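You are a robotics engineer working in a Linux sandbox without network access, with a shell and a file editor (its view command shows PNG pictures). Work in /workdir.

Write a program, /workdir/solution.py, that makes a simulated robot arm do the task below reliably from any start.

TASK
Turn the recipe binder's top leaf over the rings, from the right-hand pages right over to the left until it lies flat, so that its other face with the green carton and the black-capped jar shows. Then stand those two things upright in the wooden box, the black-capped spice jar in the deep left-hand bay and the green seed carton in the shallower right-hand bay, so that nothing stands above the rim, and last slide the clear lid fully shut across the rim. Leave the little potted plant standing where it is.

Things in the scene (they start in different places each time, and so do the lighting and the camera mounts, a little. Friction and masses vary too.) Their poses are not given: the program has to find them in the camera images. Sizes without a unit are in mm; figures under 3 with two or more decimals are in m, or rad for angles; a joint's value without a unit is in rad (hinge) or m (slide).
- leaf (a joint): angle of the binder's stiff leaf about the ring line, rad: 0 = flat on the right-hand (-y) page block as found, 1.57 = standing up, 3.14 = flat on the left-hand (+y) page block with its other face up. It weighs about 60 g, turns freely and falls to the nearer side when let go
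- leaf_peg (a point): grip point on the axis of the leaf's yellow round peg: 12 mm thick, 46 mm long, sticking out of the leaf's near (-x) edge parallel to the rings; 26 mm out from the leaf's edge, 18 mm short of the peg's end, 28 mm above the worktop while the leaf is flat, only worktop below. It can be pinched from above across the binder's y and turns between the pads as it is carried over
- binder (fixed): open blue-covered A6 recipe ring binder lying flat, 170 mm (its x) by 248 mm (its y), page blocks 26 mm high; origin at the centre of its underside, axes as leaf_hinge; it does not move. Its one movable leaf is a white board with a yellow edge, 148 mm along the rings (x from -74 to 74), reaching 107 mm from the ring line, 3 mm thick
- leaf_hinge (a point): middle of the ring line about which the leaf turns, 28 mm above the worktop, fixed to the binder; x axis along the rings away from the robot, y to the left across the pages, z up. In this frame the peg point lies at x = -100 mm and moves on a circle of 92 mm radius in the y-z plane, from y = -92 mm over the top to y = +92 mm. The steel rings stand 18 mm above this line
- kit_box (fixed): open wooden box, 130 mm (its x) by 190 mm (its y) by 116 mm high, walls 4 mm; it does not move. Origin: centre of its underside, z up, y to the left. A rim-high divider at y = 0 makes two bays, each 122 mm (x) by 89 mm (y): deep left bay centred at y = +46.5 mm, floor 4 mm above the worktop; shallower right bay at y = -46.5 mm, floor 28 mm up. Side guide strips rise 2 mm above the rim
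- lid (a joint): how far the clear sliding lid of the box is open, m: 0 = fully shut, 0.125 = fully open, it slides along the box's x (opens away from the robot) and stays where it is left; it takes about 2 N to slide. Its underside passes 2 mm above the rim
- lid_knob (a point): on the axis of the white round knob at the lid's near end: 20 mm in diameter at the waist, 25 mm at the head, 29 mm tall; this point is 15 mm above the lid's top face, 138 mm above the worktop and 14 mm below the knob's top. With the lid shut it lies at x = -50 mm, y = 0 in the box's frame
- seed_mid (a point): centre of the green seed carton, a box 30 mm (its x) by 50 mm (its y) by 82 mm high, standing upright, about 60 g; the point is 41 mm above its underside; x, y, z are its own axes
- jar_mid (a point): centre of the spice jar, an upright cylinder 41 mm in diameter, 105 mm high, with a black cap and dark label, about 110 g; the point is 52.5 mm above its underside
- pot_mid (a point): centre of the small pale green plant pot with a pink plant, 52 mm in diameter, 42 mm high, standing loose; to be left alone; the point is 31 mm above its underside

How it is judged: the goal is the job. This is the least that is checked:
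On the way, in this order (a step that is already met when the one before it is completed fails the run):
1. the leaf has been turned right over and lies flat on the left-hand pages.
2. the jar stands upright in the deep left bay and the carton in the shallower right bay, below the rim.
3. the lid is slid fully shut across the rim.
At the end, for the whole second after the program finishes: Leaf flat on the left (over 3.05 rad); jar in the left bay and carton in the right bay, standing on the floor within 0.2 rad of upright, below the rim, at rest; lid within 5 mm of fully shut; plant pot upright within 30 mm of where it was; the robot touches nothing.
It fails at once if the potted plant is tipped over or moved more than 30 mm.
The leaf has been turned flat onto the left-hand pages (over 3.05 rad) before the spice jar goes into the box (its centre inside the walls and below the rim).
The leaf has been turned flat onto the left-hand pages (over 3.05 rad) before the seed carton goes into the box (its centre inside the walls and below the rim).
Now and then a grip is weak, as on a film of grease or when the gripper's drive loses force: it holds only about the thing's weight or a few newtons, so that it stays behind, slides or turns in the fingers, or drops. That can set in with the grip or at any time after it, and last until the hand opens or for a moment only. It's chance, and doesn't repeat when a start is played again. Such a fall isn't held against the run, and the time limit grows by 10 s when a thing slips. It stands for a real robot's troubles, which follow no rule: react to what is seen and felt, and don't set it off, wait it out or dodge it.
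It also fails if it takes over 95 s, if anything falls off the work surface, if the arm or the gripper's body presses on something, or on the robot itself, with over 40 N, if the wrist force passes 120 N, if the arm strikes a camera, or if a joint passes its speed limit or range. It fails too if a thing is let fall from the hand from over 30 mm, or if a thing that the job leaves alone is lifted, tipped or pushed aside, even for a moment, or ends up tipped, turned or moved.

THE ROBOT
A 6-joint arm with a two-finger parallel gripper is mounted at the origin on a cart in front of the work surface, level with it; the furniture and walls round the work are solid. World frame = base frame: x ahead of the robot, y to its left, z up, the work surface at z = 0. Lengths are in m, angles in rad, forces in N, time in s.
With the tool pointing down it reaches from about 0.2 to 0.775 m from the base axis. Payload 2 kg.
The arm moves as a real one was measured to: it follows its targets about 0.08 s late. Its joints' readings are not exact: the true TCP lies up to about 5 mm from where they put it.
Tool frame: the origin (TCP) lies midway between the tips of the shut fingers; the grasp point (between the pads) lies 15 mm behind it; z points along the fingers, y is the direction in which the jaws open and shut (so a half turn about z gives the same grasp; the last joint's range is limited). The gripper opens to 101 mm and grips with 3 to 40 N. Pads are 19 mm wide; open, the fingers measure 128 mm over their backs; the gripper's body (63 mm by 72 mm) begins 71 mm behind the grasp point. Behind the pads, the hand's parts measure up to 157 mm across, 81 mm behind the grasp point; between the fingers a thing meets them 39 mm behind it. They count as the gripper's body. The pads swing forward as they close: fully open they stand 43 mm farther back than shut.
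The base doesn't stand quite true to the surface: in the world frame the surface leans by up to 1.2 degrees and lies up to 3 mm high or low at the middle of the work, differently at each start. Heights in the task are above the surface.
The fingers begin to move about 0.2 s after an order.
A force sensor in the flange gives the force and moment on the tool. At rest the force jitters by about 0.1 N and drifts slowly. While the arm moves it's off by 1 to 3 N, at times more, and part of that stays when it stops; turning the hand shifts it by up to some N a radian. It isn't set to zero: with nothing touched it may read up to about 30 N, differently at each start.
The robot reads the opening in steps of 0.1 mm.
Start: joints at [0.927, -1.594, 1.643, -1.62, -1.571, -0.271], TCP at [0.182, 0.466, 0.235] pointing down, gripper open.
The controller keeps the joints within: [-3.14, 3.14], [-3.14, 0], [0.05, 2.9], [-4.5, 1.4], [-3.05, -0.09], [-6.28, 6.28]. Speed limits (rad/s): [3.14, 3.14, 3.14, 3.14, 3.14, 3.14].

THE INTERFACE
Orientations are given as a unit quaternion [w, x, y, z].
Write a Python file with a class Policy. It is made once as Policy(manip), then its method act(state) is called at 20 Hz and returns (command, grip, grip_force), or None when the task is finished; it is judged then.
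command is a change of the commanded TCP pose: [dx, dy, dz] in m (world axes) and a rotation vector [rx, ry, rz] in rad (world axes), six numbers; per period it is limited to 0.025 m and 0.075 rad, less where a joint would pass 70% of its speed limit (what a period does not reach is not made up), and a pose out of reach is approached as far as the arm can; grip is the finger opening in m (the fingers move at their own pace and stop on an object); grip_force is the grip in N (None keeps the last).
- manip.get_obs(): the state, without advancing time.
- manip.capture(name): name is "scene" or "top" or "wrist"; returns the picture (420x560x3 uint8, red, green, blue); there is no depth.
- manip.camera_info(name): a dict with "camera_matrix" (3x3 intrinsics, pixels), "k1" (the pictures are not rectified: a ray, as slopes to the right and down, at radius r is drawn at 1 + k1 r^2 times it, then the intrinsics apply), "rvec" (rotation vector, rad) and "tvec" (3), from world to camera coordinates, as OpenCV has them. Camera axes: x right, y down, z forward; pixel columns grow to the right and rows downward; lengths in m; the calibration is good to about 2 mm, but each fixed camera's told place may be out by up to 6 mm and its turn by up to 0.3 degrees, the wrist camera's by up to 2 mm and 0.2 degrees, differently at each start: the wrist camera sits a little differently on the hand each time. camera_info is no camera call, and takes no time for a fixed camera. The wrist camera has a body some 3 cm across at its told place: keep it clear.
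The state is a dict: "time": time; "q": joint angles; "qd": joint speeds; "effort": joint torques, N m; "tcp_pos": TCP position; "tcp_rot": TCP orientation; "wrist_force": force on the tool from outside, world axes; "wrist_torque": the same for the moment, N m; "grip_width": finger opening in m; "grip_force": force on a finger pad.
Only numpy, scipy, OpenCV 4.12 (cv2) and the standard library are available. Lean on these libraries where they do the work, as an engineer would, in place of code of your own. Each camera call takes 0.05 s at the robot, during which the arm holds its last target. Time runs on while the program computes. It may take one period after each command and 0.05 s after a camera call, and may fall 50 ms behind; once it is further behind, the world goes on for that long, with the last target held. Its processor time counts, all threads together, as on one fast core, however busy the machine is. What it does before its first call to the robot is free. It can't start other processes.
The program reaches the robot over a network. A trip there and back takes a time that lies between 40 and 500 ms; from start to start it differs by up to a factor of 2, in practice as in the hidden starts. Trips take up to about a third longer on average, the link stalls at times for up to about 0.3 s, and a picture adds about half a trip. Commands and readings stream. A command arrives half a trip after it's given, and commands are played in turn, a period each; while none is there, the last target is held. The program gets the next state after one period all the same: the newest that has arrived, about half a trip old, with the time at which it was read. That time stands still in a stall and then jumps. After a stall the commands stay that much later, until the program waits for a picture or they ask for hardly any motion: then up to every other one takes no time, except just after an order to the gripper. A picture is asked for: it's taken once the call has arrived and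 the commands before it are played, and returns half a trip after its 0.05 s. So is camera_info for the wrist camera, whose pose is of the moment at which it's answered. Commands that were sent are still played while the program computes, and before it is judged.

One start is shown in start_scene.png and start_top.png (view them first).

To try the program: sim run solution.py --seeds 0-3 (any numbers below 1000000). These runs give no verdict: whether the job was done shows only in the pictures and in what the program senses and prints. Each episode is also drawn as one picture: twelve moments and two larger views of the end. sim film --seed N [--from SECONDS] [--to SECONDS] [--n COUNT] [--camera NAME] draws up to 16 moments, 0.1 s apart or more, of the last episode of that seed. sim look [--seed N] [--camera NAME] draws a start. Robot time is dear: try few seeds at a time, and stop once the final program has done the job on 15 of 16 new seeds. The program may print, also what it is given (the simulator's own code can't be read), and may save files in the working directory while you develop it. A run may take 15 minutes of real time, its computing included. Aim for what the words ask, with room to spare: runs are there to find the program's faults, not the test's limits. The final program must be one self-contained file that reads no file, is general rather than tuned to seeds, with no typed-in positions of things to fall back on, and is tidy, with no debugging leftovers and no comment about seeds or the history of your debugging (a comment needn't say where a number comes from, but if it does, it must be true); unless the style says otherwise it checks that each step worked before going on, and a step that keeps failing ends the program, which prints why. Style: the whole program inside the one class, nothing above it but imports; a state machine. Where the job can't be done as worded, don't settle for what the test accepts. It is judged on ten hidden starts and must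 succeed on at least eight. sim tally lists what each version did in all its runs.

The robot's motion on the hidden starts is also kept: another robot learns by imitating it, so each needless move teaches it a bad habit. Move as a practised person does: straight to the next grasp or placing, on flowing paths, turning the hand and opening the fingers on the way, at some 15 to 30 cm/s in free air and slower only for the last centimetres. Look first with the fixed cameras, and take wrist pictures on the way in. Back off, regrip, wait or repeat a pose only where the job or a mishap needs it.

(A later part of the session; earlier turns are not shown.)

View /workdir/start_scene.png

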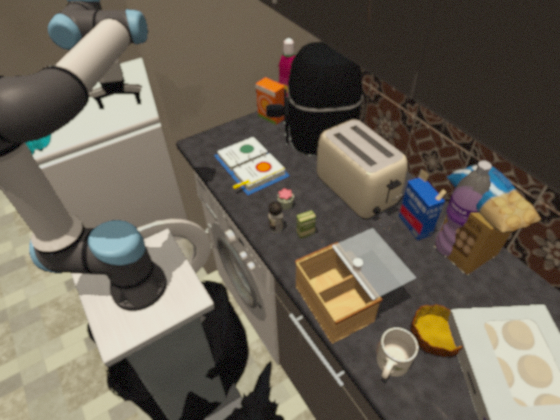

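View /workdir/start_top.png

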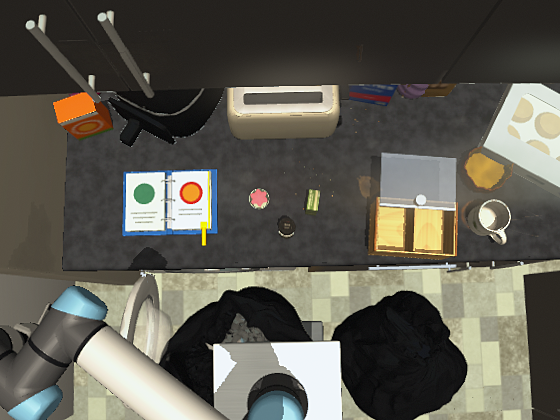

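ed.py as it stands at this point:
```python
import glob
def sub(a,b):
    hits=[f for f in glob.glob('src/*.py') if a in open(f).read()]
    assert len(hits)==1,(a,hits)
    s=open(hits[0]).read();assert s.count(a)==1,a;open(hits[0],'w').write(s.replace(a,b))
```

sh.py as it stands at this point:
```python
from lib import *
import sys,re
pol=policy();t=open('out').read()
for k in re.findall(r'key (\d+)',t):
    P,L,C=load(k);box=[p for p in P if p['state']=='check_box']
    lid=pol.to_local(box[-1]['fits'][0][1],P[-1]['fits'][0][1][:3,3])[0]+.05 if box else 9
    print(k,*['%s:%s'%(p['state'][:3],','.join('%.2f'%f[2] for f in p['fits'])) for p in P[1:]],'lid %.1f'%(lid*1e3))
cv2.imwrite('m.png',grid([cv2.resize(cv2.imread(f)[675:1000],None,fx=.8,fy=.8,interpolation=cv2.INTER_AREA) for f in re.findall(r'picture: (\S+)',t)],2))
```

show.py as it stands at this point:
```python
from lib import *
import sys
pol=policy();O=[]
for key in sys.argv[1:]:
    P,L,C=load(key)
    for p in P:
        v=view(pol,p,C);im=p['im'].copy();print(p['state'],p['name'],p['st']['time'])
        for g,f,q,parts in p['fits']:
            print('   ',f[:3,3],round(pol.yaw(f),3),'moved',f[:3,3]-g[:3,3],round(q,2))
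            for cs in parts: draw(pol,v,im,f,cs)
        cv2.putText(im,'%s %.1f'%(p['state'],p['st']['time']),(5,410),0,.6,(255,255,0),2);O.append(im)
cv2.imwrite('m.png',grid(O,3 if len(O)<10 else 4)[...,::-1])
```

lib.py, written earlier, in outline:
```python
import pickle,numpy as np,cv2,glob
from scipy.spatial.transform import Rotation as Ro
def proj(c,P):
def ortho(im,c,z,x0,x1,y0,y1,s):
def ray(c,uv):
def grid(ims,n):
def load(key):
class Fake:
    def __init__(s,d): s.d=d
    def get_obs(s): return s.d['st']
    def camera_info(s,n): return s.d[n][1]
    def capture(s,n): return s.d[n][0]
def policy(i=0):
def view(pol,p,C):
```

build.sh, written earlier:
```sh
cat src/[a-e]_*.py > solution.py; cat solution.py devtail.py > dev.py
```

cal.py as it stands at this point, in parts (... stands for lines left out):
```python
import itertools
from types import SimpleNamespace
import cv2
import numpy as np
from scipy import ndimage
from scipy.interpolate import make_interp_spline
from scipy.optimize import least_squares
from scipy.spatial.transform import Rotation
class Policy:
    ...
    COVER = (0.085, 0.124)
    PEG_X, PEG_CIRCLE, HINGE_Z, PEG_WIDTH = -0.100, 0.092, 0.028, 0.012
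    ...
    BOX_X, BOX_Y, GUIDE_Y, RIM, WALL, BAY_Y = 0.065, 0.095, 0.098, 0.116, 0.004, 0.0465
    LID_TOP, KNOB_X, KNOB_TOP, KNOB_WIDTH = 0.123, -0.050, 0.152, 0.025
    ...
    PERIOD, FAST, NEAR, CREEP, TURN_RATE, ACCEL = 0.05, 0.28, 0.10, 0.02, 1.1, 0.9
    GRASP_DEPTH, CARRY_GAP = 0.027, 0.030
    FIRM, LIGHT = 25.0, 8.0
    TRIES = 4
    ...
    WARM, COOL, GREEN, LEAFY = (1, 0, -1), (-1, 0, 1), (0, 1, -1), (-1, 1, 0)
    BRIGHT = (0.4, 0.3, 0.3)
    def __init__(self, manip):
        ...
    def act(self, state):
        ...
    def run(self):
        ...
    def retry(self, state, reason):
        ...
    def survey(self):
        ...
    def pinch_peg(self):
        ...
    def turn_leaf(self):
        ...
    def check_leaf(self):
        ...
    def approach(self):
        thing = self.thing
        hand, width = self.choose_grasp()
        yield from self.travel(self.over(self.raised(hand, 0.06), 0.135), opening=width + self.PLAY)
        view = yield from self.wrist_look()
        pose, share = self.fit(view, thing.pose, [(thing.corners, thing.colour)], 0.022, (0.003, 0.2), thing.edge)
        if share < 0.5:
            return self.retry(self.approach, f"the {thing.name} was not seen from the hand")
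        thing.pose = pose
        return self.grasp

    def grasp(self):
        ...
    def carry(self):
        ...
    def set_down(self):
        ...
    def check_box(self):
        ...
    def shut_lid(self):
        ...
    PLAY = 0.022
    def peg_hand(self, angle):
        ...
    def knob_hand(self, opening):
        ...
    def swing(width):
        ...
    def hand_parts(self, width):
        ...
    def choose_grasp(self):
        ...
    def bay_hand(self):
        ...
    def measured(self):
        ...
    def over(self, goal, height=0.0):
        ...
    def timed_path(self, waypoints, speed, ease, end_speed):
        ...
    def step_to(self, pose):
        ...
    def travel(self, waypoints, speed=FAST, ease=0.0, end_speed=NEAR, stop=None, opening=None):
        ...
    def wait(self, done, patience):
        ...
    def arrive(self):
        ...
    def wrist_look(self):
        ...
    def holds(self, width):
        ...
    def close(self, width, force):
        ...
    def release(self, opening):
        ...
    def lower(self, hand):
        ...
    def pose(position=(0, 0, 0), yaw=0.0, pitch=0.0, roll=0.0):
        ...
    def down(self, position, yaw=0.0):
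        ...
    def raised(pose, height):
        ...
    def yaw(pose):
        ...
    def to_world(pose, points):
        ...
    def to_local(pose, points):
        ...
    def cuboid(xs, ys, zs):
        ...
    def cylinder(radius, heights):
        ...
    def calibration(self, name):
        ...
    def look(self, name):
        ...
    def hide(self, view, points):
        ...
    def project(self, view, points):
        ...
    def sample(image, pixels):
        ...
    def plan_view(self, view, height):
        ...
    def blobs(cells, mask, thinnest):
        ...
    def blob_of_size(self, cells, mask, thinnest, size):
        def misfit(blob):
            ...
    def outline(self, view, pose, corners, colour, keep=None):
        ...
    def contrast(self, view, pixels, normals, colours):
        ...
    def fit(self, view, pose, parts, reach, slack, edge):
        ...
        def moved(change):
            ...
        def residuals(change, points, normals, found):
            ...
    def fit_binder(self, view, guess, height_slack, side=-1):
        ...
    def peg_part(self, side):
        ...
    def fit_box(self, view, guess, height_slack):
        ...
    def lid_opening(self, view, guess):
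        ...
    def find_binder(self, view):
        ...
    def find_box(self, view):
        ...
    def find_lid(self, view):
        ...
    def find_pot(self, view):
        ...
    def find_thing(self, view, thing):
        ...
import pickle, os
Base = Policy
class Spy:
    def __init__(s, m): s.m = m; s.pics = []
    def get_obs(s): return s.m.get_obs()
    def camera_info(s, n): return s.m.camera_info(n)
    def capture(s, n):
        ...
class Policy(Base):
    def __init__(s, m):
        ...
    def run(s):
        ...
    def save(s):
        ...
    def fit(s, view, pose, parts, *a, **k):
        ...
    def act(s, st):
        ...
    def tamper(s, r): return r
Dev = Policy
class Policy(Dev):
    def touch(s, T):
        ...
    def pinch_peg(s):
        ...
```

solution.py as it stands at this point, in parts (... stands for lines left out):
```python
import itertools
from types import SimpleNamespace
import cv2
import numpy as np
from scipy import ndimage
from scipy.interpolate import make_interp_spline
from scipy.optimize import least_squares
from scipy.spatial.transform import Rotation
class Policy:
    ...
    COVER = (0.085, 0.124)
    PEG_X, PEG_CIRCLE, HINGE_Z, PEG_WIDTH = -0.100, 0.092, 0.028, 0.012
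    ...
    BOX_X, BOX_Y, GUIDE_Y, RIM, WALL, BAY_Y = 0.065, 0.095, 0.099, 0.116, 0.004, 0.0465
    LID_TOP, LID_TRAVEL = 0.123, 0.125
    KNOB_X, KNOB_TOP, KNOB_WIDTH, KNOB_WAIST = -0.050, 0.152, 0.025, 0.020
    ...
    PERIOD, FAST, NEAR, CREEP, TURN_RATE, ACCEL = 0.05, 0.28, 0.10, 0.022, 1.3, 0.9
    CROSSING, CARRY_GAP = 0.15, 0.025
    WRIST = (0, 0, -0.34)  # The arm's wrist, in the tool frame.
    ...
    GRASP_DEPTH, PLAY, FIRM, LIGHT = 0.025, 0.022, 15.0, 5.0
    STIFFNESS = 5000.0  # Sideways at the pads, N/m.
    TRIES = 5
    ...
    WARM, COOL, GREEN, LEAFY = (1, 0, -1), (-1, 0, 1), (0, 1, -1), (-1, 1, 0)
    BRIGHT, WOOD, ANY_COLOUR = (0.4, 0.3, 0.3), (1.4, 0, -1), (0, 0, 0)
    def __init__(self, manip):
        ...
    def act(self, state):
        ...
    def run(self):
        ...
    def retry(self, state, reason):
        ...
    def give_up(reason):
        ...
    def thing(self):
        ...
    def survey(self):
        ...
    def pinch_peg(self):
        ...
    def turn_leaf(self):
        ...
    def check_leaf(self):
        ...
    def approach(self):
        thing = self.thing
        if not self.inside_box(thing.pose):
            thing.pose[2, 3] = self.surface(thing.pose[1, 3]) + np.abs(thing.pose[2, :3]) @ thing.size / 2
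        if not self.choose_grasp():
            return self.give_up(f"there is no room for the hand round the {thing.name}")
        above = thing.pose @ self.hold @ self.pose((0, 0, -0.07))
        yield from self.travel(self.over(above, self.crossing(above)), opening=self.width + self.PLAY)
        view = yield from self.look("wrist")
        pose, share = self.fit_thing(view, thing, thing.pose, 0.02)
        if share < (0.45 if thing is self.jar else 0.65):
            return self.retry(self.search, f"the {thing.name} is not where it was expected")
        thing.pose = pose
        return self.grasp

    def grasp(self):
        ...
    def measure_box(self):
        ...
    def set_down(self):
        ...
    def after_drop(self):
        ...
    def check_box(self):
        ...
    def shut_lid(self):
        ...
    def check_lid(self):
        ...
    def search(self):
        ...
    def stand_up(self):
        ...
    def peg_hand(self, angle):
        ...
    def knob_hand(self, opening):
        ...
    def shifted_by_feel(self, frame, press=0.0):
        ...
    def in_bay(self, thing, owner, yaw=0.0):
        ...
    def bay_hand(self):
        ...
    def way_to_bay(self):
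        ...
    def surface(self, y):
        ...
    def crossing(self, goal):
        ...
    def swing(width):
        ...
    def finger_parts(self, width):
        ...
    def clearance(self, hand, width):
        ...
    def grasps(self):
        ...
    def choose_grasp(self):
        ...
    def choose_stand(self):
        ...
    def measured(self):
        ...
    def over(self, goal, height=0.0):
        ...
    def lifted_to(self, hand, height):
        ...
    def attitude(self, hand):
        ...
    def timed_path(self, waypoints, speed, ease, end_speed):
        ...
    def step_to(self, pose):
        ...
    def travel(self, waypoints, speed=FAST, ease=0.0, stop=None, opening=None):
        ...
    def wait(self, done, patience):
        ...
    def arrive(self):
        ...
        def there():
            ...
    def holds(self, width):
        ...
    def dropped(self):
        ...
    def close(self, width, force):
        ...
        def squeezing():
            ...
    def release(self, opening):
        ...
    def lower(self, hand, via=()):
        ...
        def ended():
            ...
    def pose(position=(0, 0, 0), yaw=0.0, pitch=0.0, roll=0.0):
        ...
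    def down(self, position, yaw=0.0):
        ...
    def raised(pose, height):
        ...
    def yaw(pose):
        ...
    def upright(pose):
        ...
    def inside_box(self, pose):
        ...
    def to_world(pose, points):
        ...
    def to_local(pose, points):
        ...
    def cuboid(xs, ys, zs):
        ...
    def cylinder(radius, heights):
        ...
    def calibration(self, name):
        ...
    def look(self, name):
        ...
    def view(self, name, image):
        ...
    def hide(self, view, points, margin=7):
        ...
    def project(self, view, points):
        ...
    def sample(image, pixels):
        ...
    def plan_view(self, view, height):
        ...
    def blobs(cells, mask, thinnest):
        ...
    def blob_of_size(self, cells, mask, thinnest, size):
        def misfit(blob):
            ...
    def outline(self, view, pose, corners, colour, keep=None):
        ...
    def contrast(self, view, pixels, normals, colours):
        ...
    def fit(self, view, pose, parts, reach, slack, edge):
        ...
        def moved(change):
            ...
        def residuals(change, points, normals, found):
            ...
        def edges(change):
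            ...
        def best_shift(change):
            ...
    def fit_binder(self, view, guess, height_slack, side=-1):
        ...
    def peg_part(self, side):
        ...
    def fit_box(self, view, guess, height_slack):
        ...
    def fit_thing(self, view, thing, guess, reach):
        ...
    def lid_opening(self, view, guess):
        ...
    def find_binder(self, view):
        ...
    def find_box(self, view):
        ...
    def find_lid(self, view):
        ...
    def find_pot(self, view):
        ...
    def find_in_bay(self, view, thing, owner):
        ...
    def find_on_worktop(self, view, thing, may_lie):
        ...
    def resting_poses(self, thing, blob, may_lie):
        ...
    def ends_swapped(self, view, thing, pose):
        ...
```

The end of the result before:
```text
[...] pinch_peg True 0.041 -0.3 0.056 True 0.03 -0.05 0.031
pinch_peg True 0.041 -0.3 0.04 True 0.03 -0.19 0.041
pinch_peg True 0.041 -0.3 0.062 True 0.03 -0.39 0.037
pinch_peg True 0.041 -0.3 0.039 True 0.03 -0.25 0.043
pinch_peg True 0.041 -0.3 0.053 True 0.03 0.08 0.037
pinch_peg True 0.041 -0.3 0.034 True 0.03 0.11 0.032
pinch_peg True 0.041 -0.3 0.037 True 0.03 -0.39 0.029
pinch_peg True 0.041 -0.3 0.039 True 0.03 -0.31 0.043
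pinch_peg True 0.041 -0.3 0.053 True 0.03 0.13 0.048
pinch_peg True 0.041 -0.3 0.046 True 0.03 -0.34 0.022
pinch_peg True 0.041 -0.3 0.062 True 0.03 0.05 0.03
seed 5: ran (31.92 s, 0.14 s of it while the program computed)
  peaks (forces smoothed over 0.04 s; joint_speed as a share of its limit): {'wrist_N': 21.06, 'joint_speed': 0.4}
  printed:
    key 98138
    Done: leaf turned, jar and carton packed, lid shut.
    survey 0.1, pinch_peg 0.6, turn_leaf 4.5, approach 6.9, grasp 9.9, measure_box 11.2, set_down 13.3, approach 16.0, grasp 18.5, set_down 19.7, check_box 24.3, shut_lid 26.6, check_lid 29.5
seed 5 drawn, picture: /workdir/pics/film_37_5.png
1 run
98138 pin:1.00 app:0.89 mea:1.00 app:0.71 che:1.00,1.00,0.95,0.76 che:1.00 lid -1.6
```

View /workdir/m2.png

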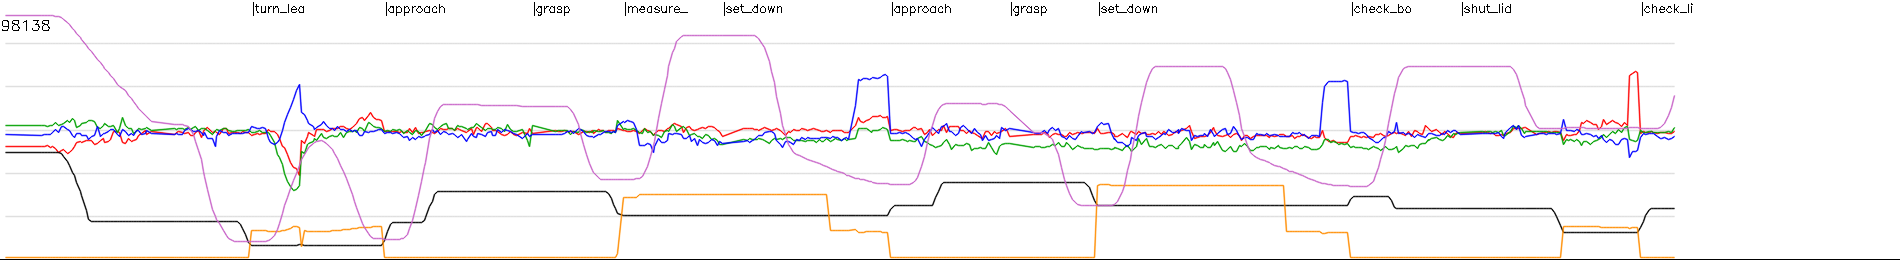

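```bash
cd /workdir; python3 -c "
from ed import sub
sub('if share < (0.45 if thing is self.jar else 0.65):','if share < 0.5:')"; sh build.sh; sim run solution.py --seeds 100-107 | tee out | grep -v drawn; python3 sh.py
```

View /workdir/m.png

```text
seed 100: ran (32.15 s, 0.18 s of it while the program computed)
  peaks (forces smoothed over 0.04 s; joint_speed as a share of its limit): {'wrist_N': 19.69, 'joint_speed': 0.24}
  printed:
    27.3 s: the lid is still open.
    Done: leaf turned, jar and carton packed, lid shut.
seed 101: ran (35.66 s, 0.24 s of it while the program computed)
  peaks (forces smoothed over 0.04 s; joint_speed as a share of its limit): {'wrist_N': 17.43, 'joint_speed': 0.24}
  printed:
    19.4 s: the carton slipped out.
    27.0 s: the carton does not stand in its bay.
    Done: leaf turned, jar and carton packed, lid shut.
seed 102: ran (31.87 s, 0.14 s of it while the program computed)
  peaks (forces smoothed over 0.04 s; joint_speed as a share of its limit): {'wrist_N': 16.8, 'joint_speed': 0.23}
  printed:
    10.7 s: the jar slipped out.
    Done: leaf turned, jar and carton packed, lid shut.
seed 103: ran (35.15 s, 0.14 s of it while the program computed)
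  peaks (forces smoothed over 0.04 s; joint_speed as a share of its limit): {'wrist_N': 17.44, 'joint_speed': 0.4}
  printed:
    11.6 s: the jar slipped out.
    Done: leaf turned, jar and carton packed, lid shut.
seed 104: ran (30.41 s, 0.12 s of it while the program computed)
  peaks (forces smoothed over 0.04 s; joint_speed as a share of its limit): {'wrist_N': 15.52, 'joint_speed': 0.24}
  printed:
    Done: leaf turned, jar and carton packed, lid shut.
seed 105: ran (31.02 s, 0.15 s of it while the program computed)
  peaks (forces smoothed over 0.04 s; joint_speed as a share of its limit): {'wrist_N': 12.26, 'joint_speed': 0.25}
  printed:
    Done: leaf turned, jar and carton packed, lid shut.
seed 106: ran (31.07 s, 0.14 s of it while the program computed)
  peaks (forces smoothed over 0.04 s; joint_speed as a share of its limit): {'wrist_N': 16.89, 'joint_speed': 0.24}
  printed:
    Done: leaf turned, jar and carton packed, lid shut.
seed 107: ran (28.99 s, 0.12 s of it while the program computed)
  peaks (forces smoothed over 0.04 s; joint_speed as a share of its limit): {'wrist_N': 12.54, 'joint_speed': 0.28}
  printed:
    Done: leaf turned, jar and carton packed, lid shut.
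8 run
```

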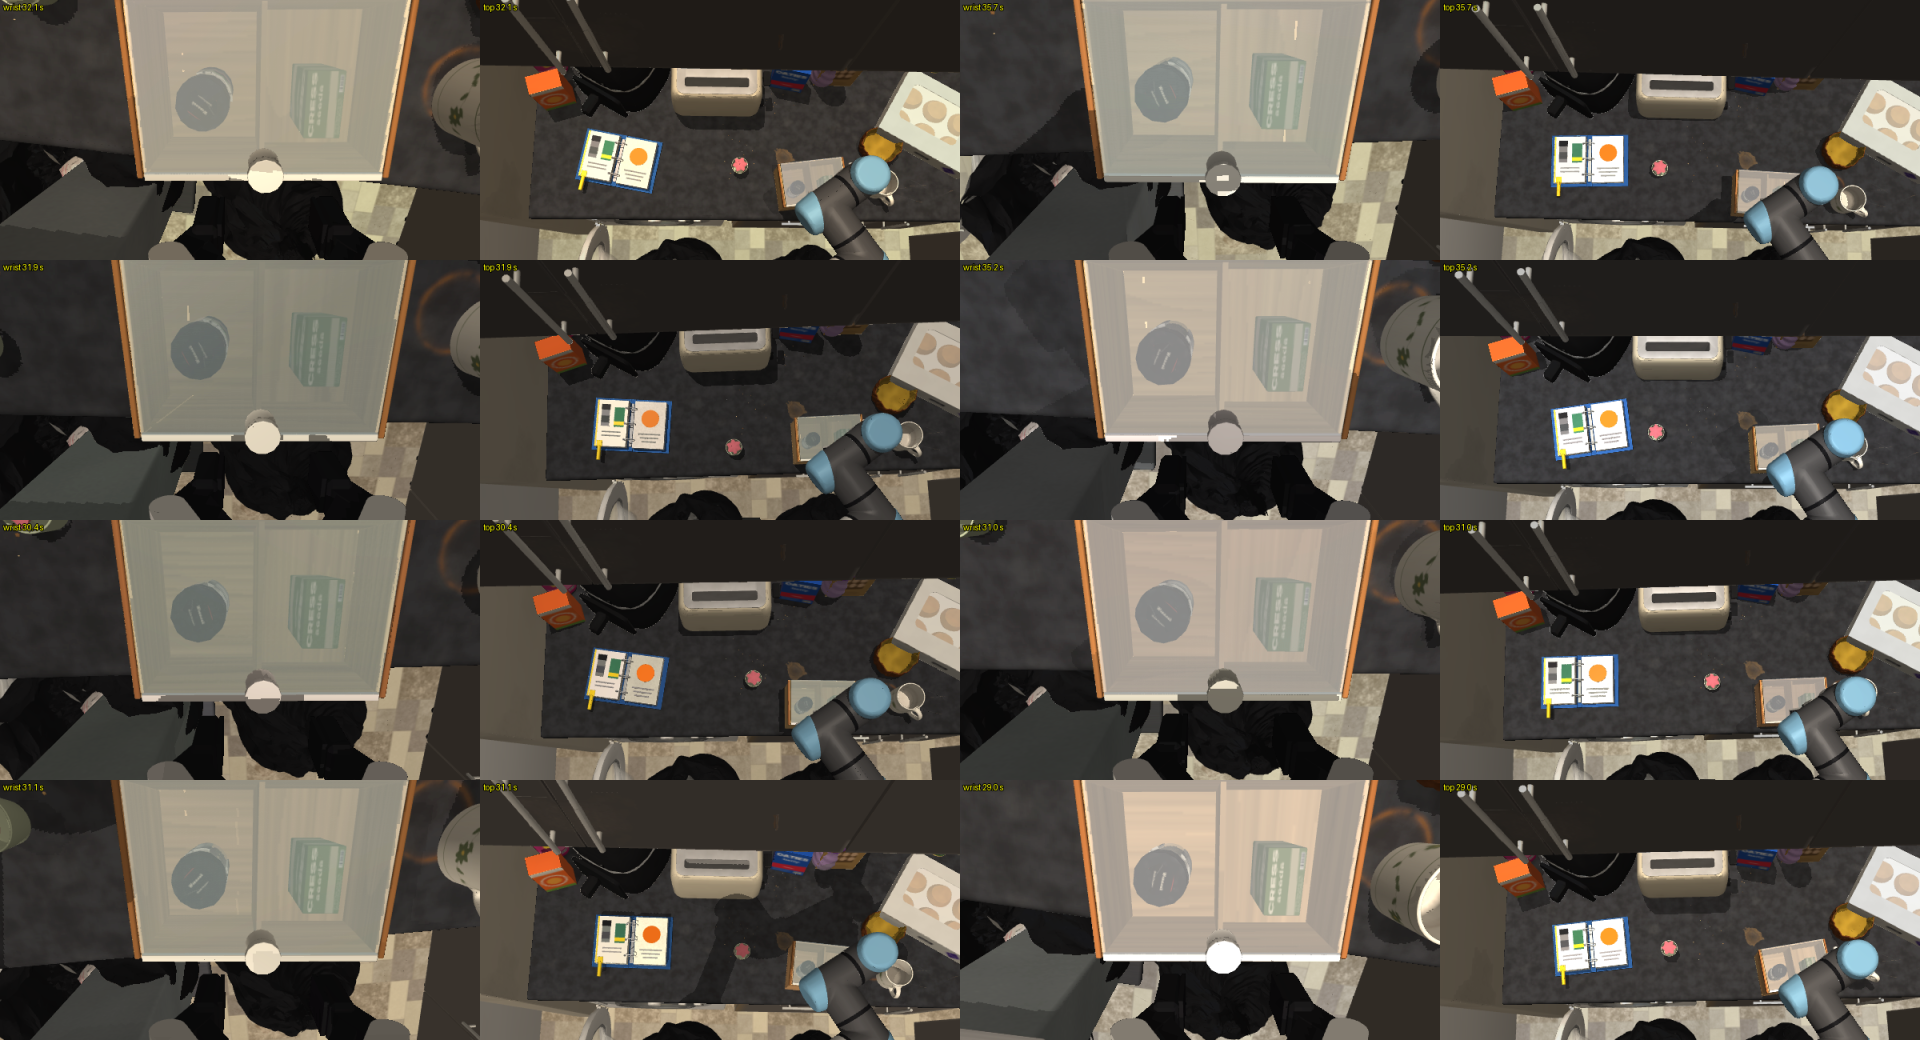

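```bash
cd /workdir; a=$(sim film --seed 100 --from 24.6 --to 27.4 --n 8 --camera wrist | grep -o '/workdir.*png'); b=$(sim film --seed 103 --from 10.3 --to 12 --n 8 --camera wrist| grep -o '/workdir.*png'); python3 -c "
import cv2,numpy as np
cv2.imwrite('m2.png',np.vstack([cv2.imread('$a'),cv2.imread('$b')]))"; sim run dev.py --seeds 101 | tee out; python3 show.py $(grep key out | awk '{print $2}') | grep -A10 check_box
```

View /workdir/m2.png

View /workdir/m.png

```text
seed 101: ran (29.87 s, 0.27 s of it while the program computed)
  peaks (forces smoothed over 0.04 s; joint_speed as a share of its limit): {'wrist_N': 20.39, 'joint_speed': 0.24}
  printed:
    key 209154
    Done: leaf turned, jar and carton packed, lid shut.
    survey 0.1, pinch_peg 0.4, turn_leaf 4.5, approach 6.9, grasp 9.6, measure_box 10.8, set_down 13.0, approach 15.8, grasp 17.8, set_down 19.0, check_box 23.1, shut_lid 24.4, check_lid 27.4
seed 101 drawn, picture: /workdir/pics/film_46_101.png
1 run
check_box wrist 24.4417
    [ 0.419  -0.2953  0.0035] -0.038 moved [-0.0003 -0.0012 -0.0007] 1.0
    [ 0.4181 -0.249   0.06  ] -0.038 moved [-0.0006 -0.0002  0.    ] 1.0
    [ 0.4145 -0.3406  0.0724] 1.588 moved [-0.0007  0.0011 -0.0001] 0.8
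    [ 0.4173 -0.3346  0.0725] 1.058 moved [ 0.002   0.0071 -0.    ] 0.32
    [ 0.414  -0.3521  0.0725] 2.109 moved [-0.0013 -0.0104 -0.    ] 0.4
    [ 0.4215 -0.3352  0.0725] 0.497 moved [0.0062 0.0065 0.    ] 0.22
    [ 0.4149 -0.3526  0.0725] 2.585 moved [-0.0003 -0.0109 -0.    ] 0.37
    [ 0.4246 -0.33    0.0724] -0.022 moved [ 0.0094  0.0117 -0.    ] 0.46
    [ 0.4904 -0.2969  0.1554] -0.038 moved [-0.0005  0.0011 -0.    ] 0.9
check_lid wrist 28.475
```

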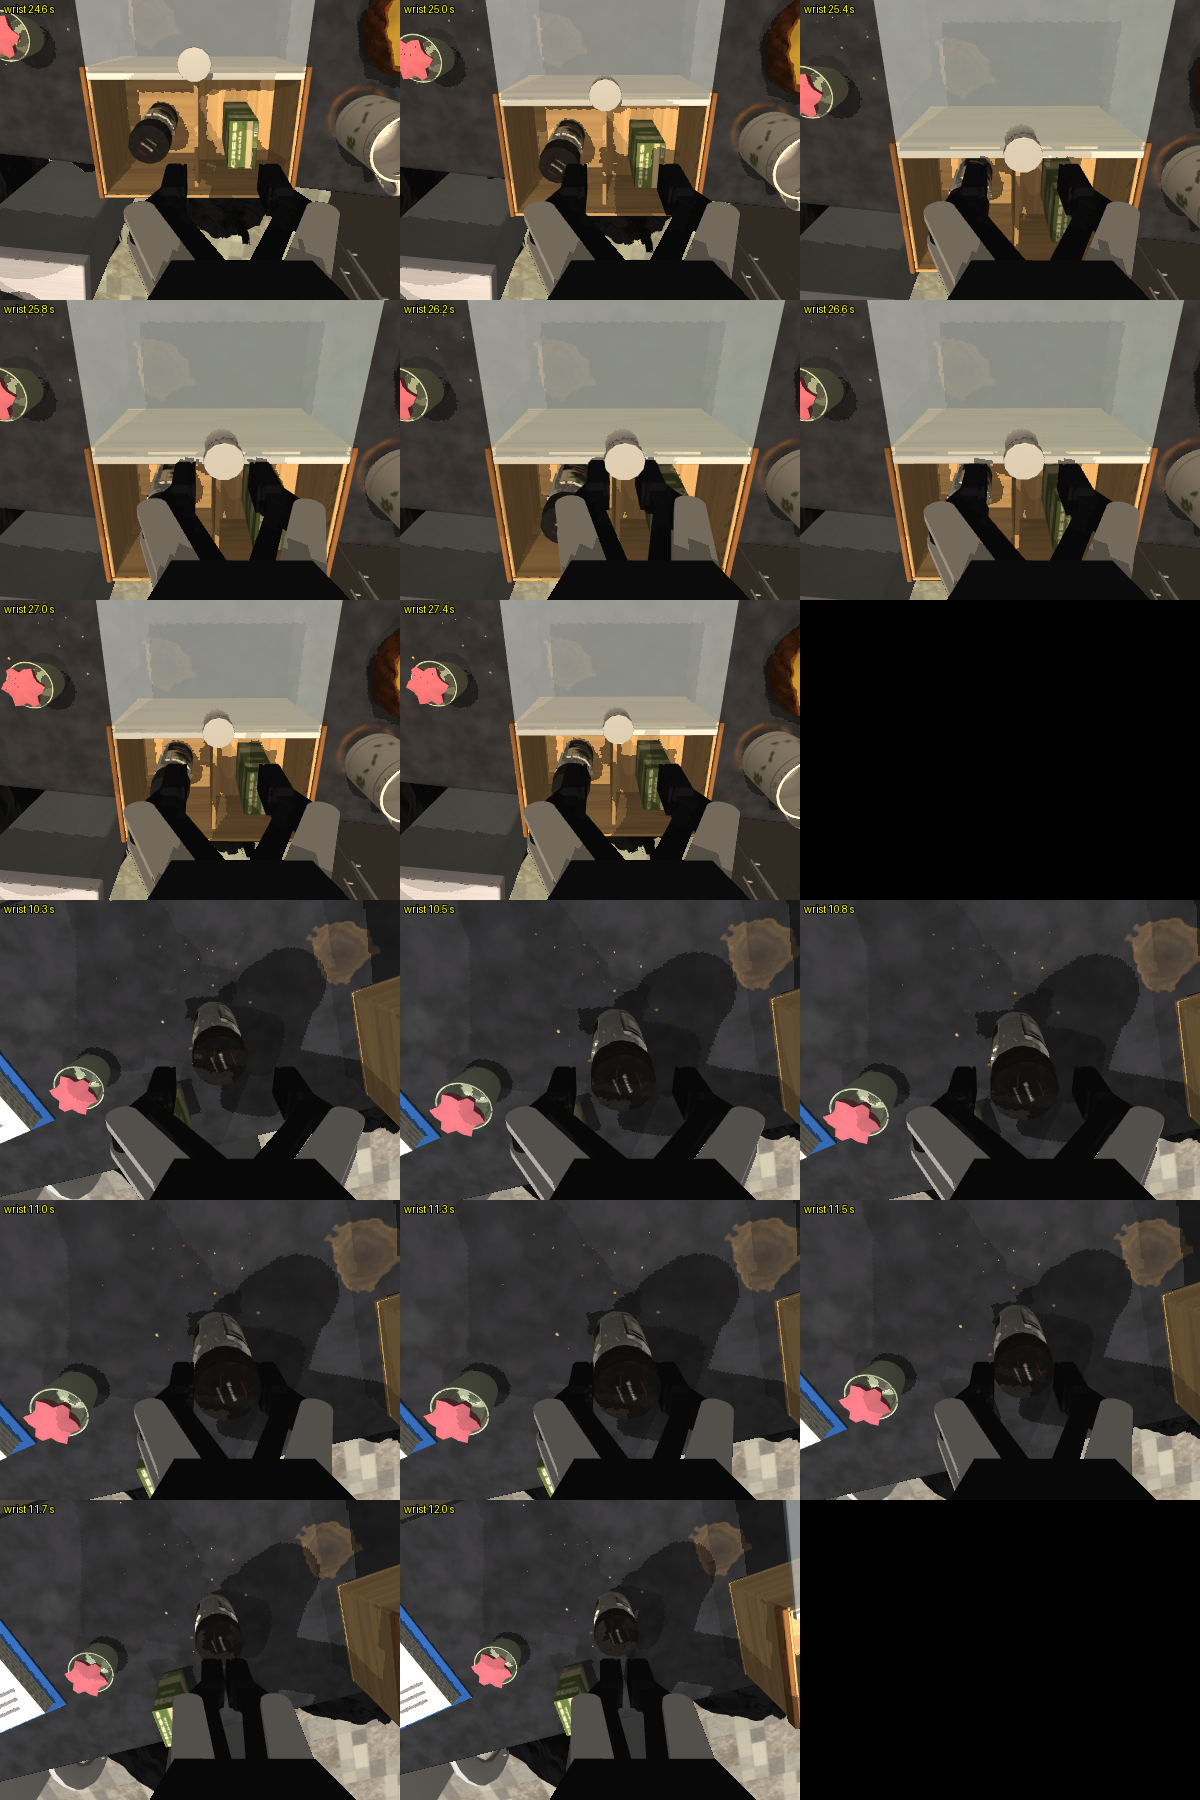

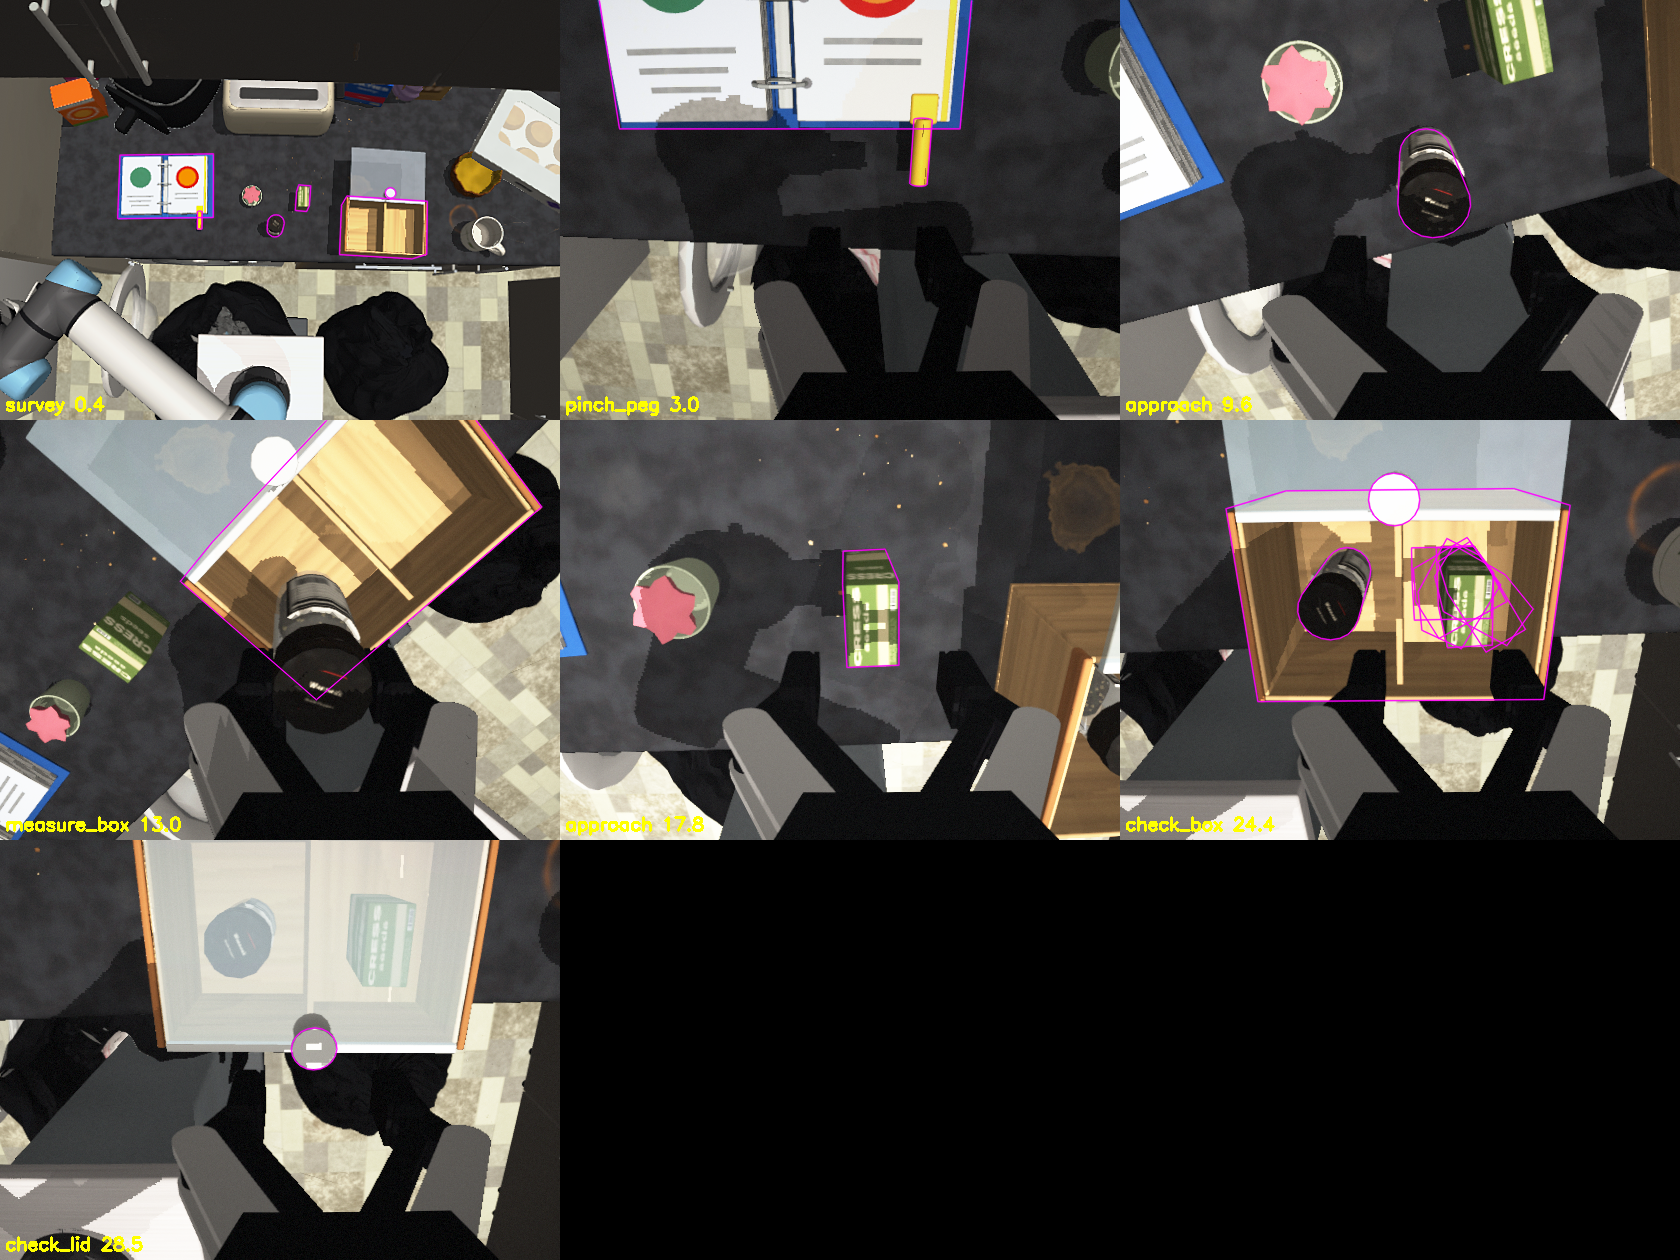

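```bash
cd /workdir; cat > t4.py <<'E'
from lib import *
p=policy();rng=np.random.default_rng(0)
for col in [(-1.6,1,0),(-1.6,1.3,-.1),(0,0,0)]:
  print(col);p.carton.on_wood=col
  for f in sorted(glob.glob('data/r*.pkl')):
    P,L,C=load(f[6:-4])
    for q in P:
        if q['state'] in('check_box',):
            v=view(p,q,C);R=[]
            for i in range(8):
                p.box=q['fits'][0][1]@p.pose(rng.normal(0,.001,3),rng.normal(0,.02));p.lid=.118
                R.append(p.find_in_bay(v,p.carton,p.carton)[1])
            print(f,q['st']['time'],'%.2f %.2f'%(min(R),max(R)))
E
python3 t4.py
```

```text
(-1.6, 1, 0)
Traceback (most recent call last):
  File "/workdir/t4.py", line 12, in <module>
    R.append(p.find_in_bay(v,p.carton,p.carton)[1])
             ~~~~~~~~~~~~~^^^^^^^^^^^^^^^^^^^^^
  File "/workdir/solution.py", line 803, in find_in_bay
    pose, share = self.fit_thing(view, thing, self.in_bay(thing, owner, yaw), 0.035)
                  ~~~~~~~~~~~~~~^^^^^^^^^^^^^^^^^^^^^^^^^^^^^^^^^^^^^^^^^^^^^^^^^^^^
  File "/workdir/solution.py", line 751, in fit_thing
    if view.name == "wrist":
       ^^^^^^^^^
AttributeError: 'types.SimpleNamespace' object has no attribute 'name'
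```

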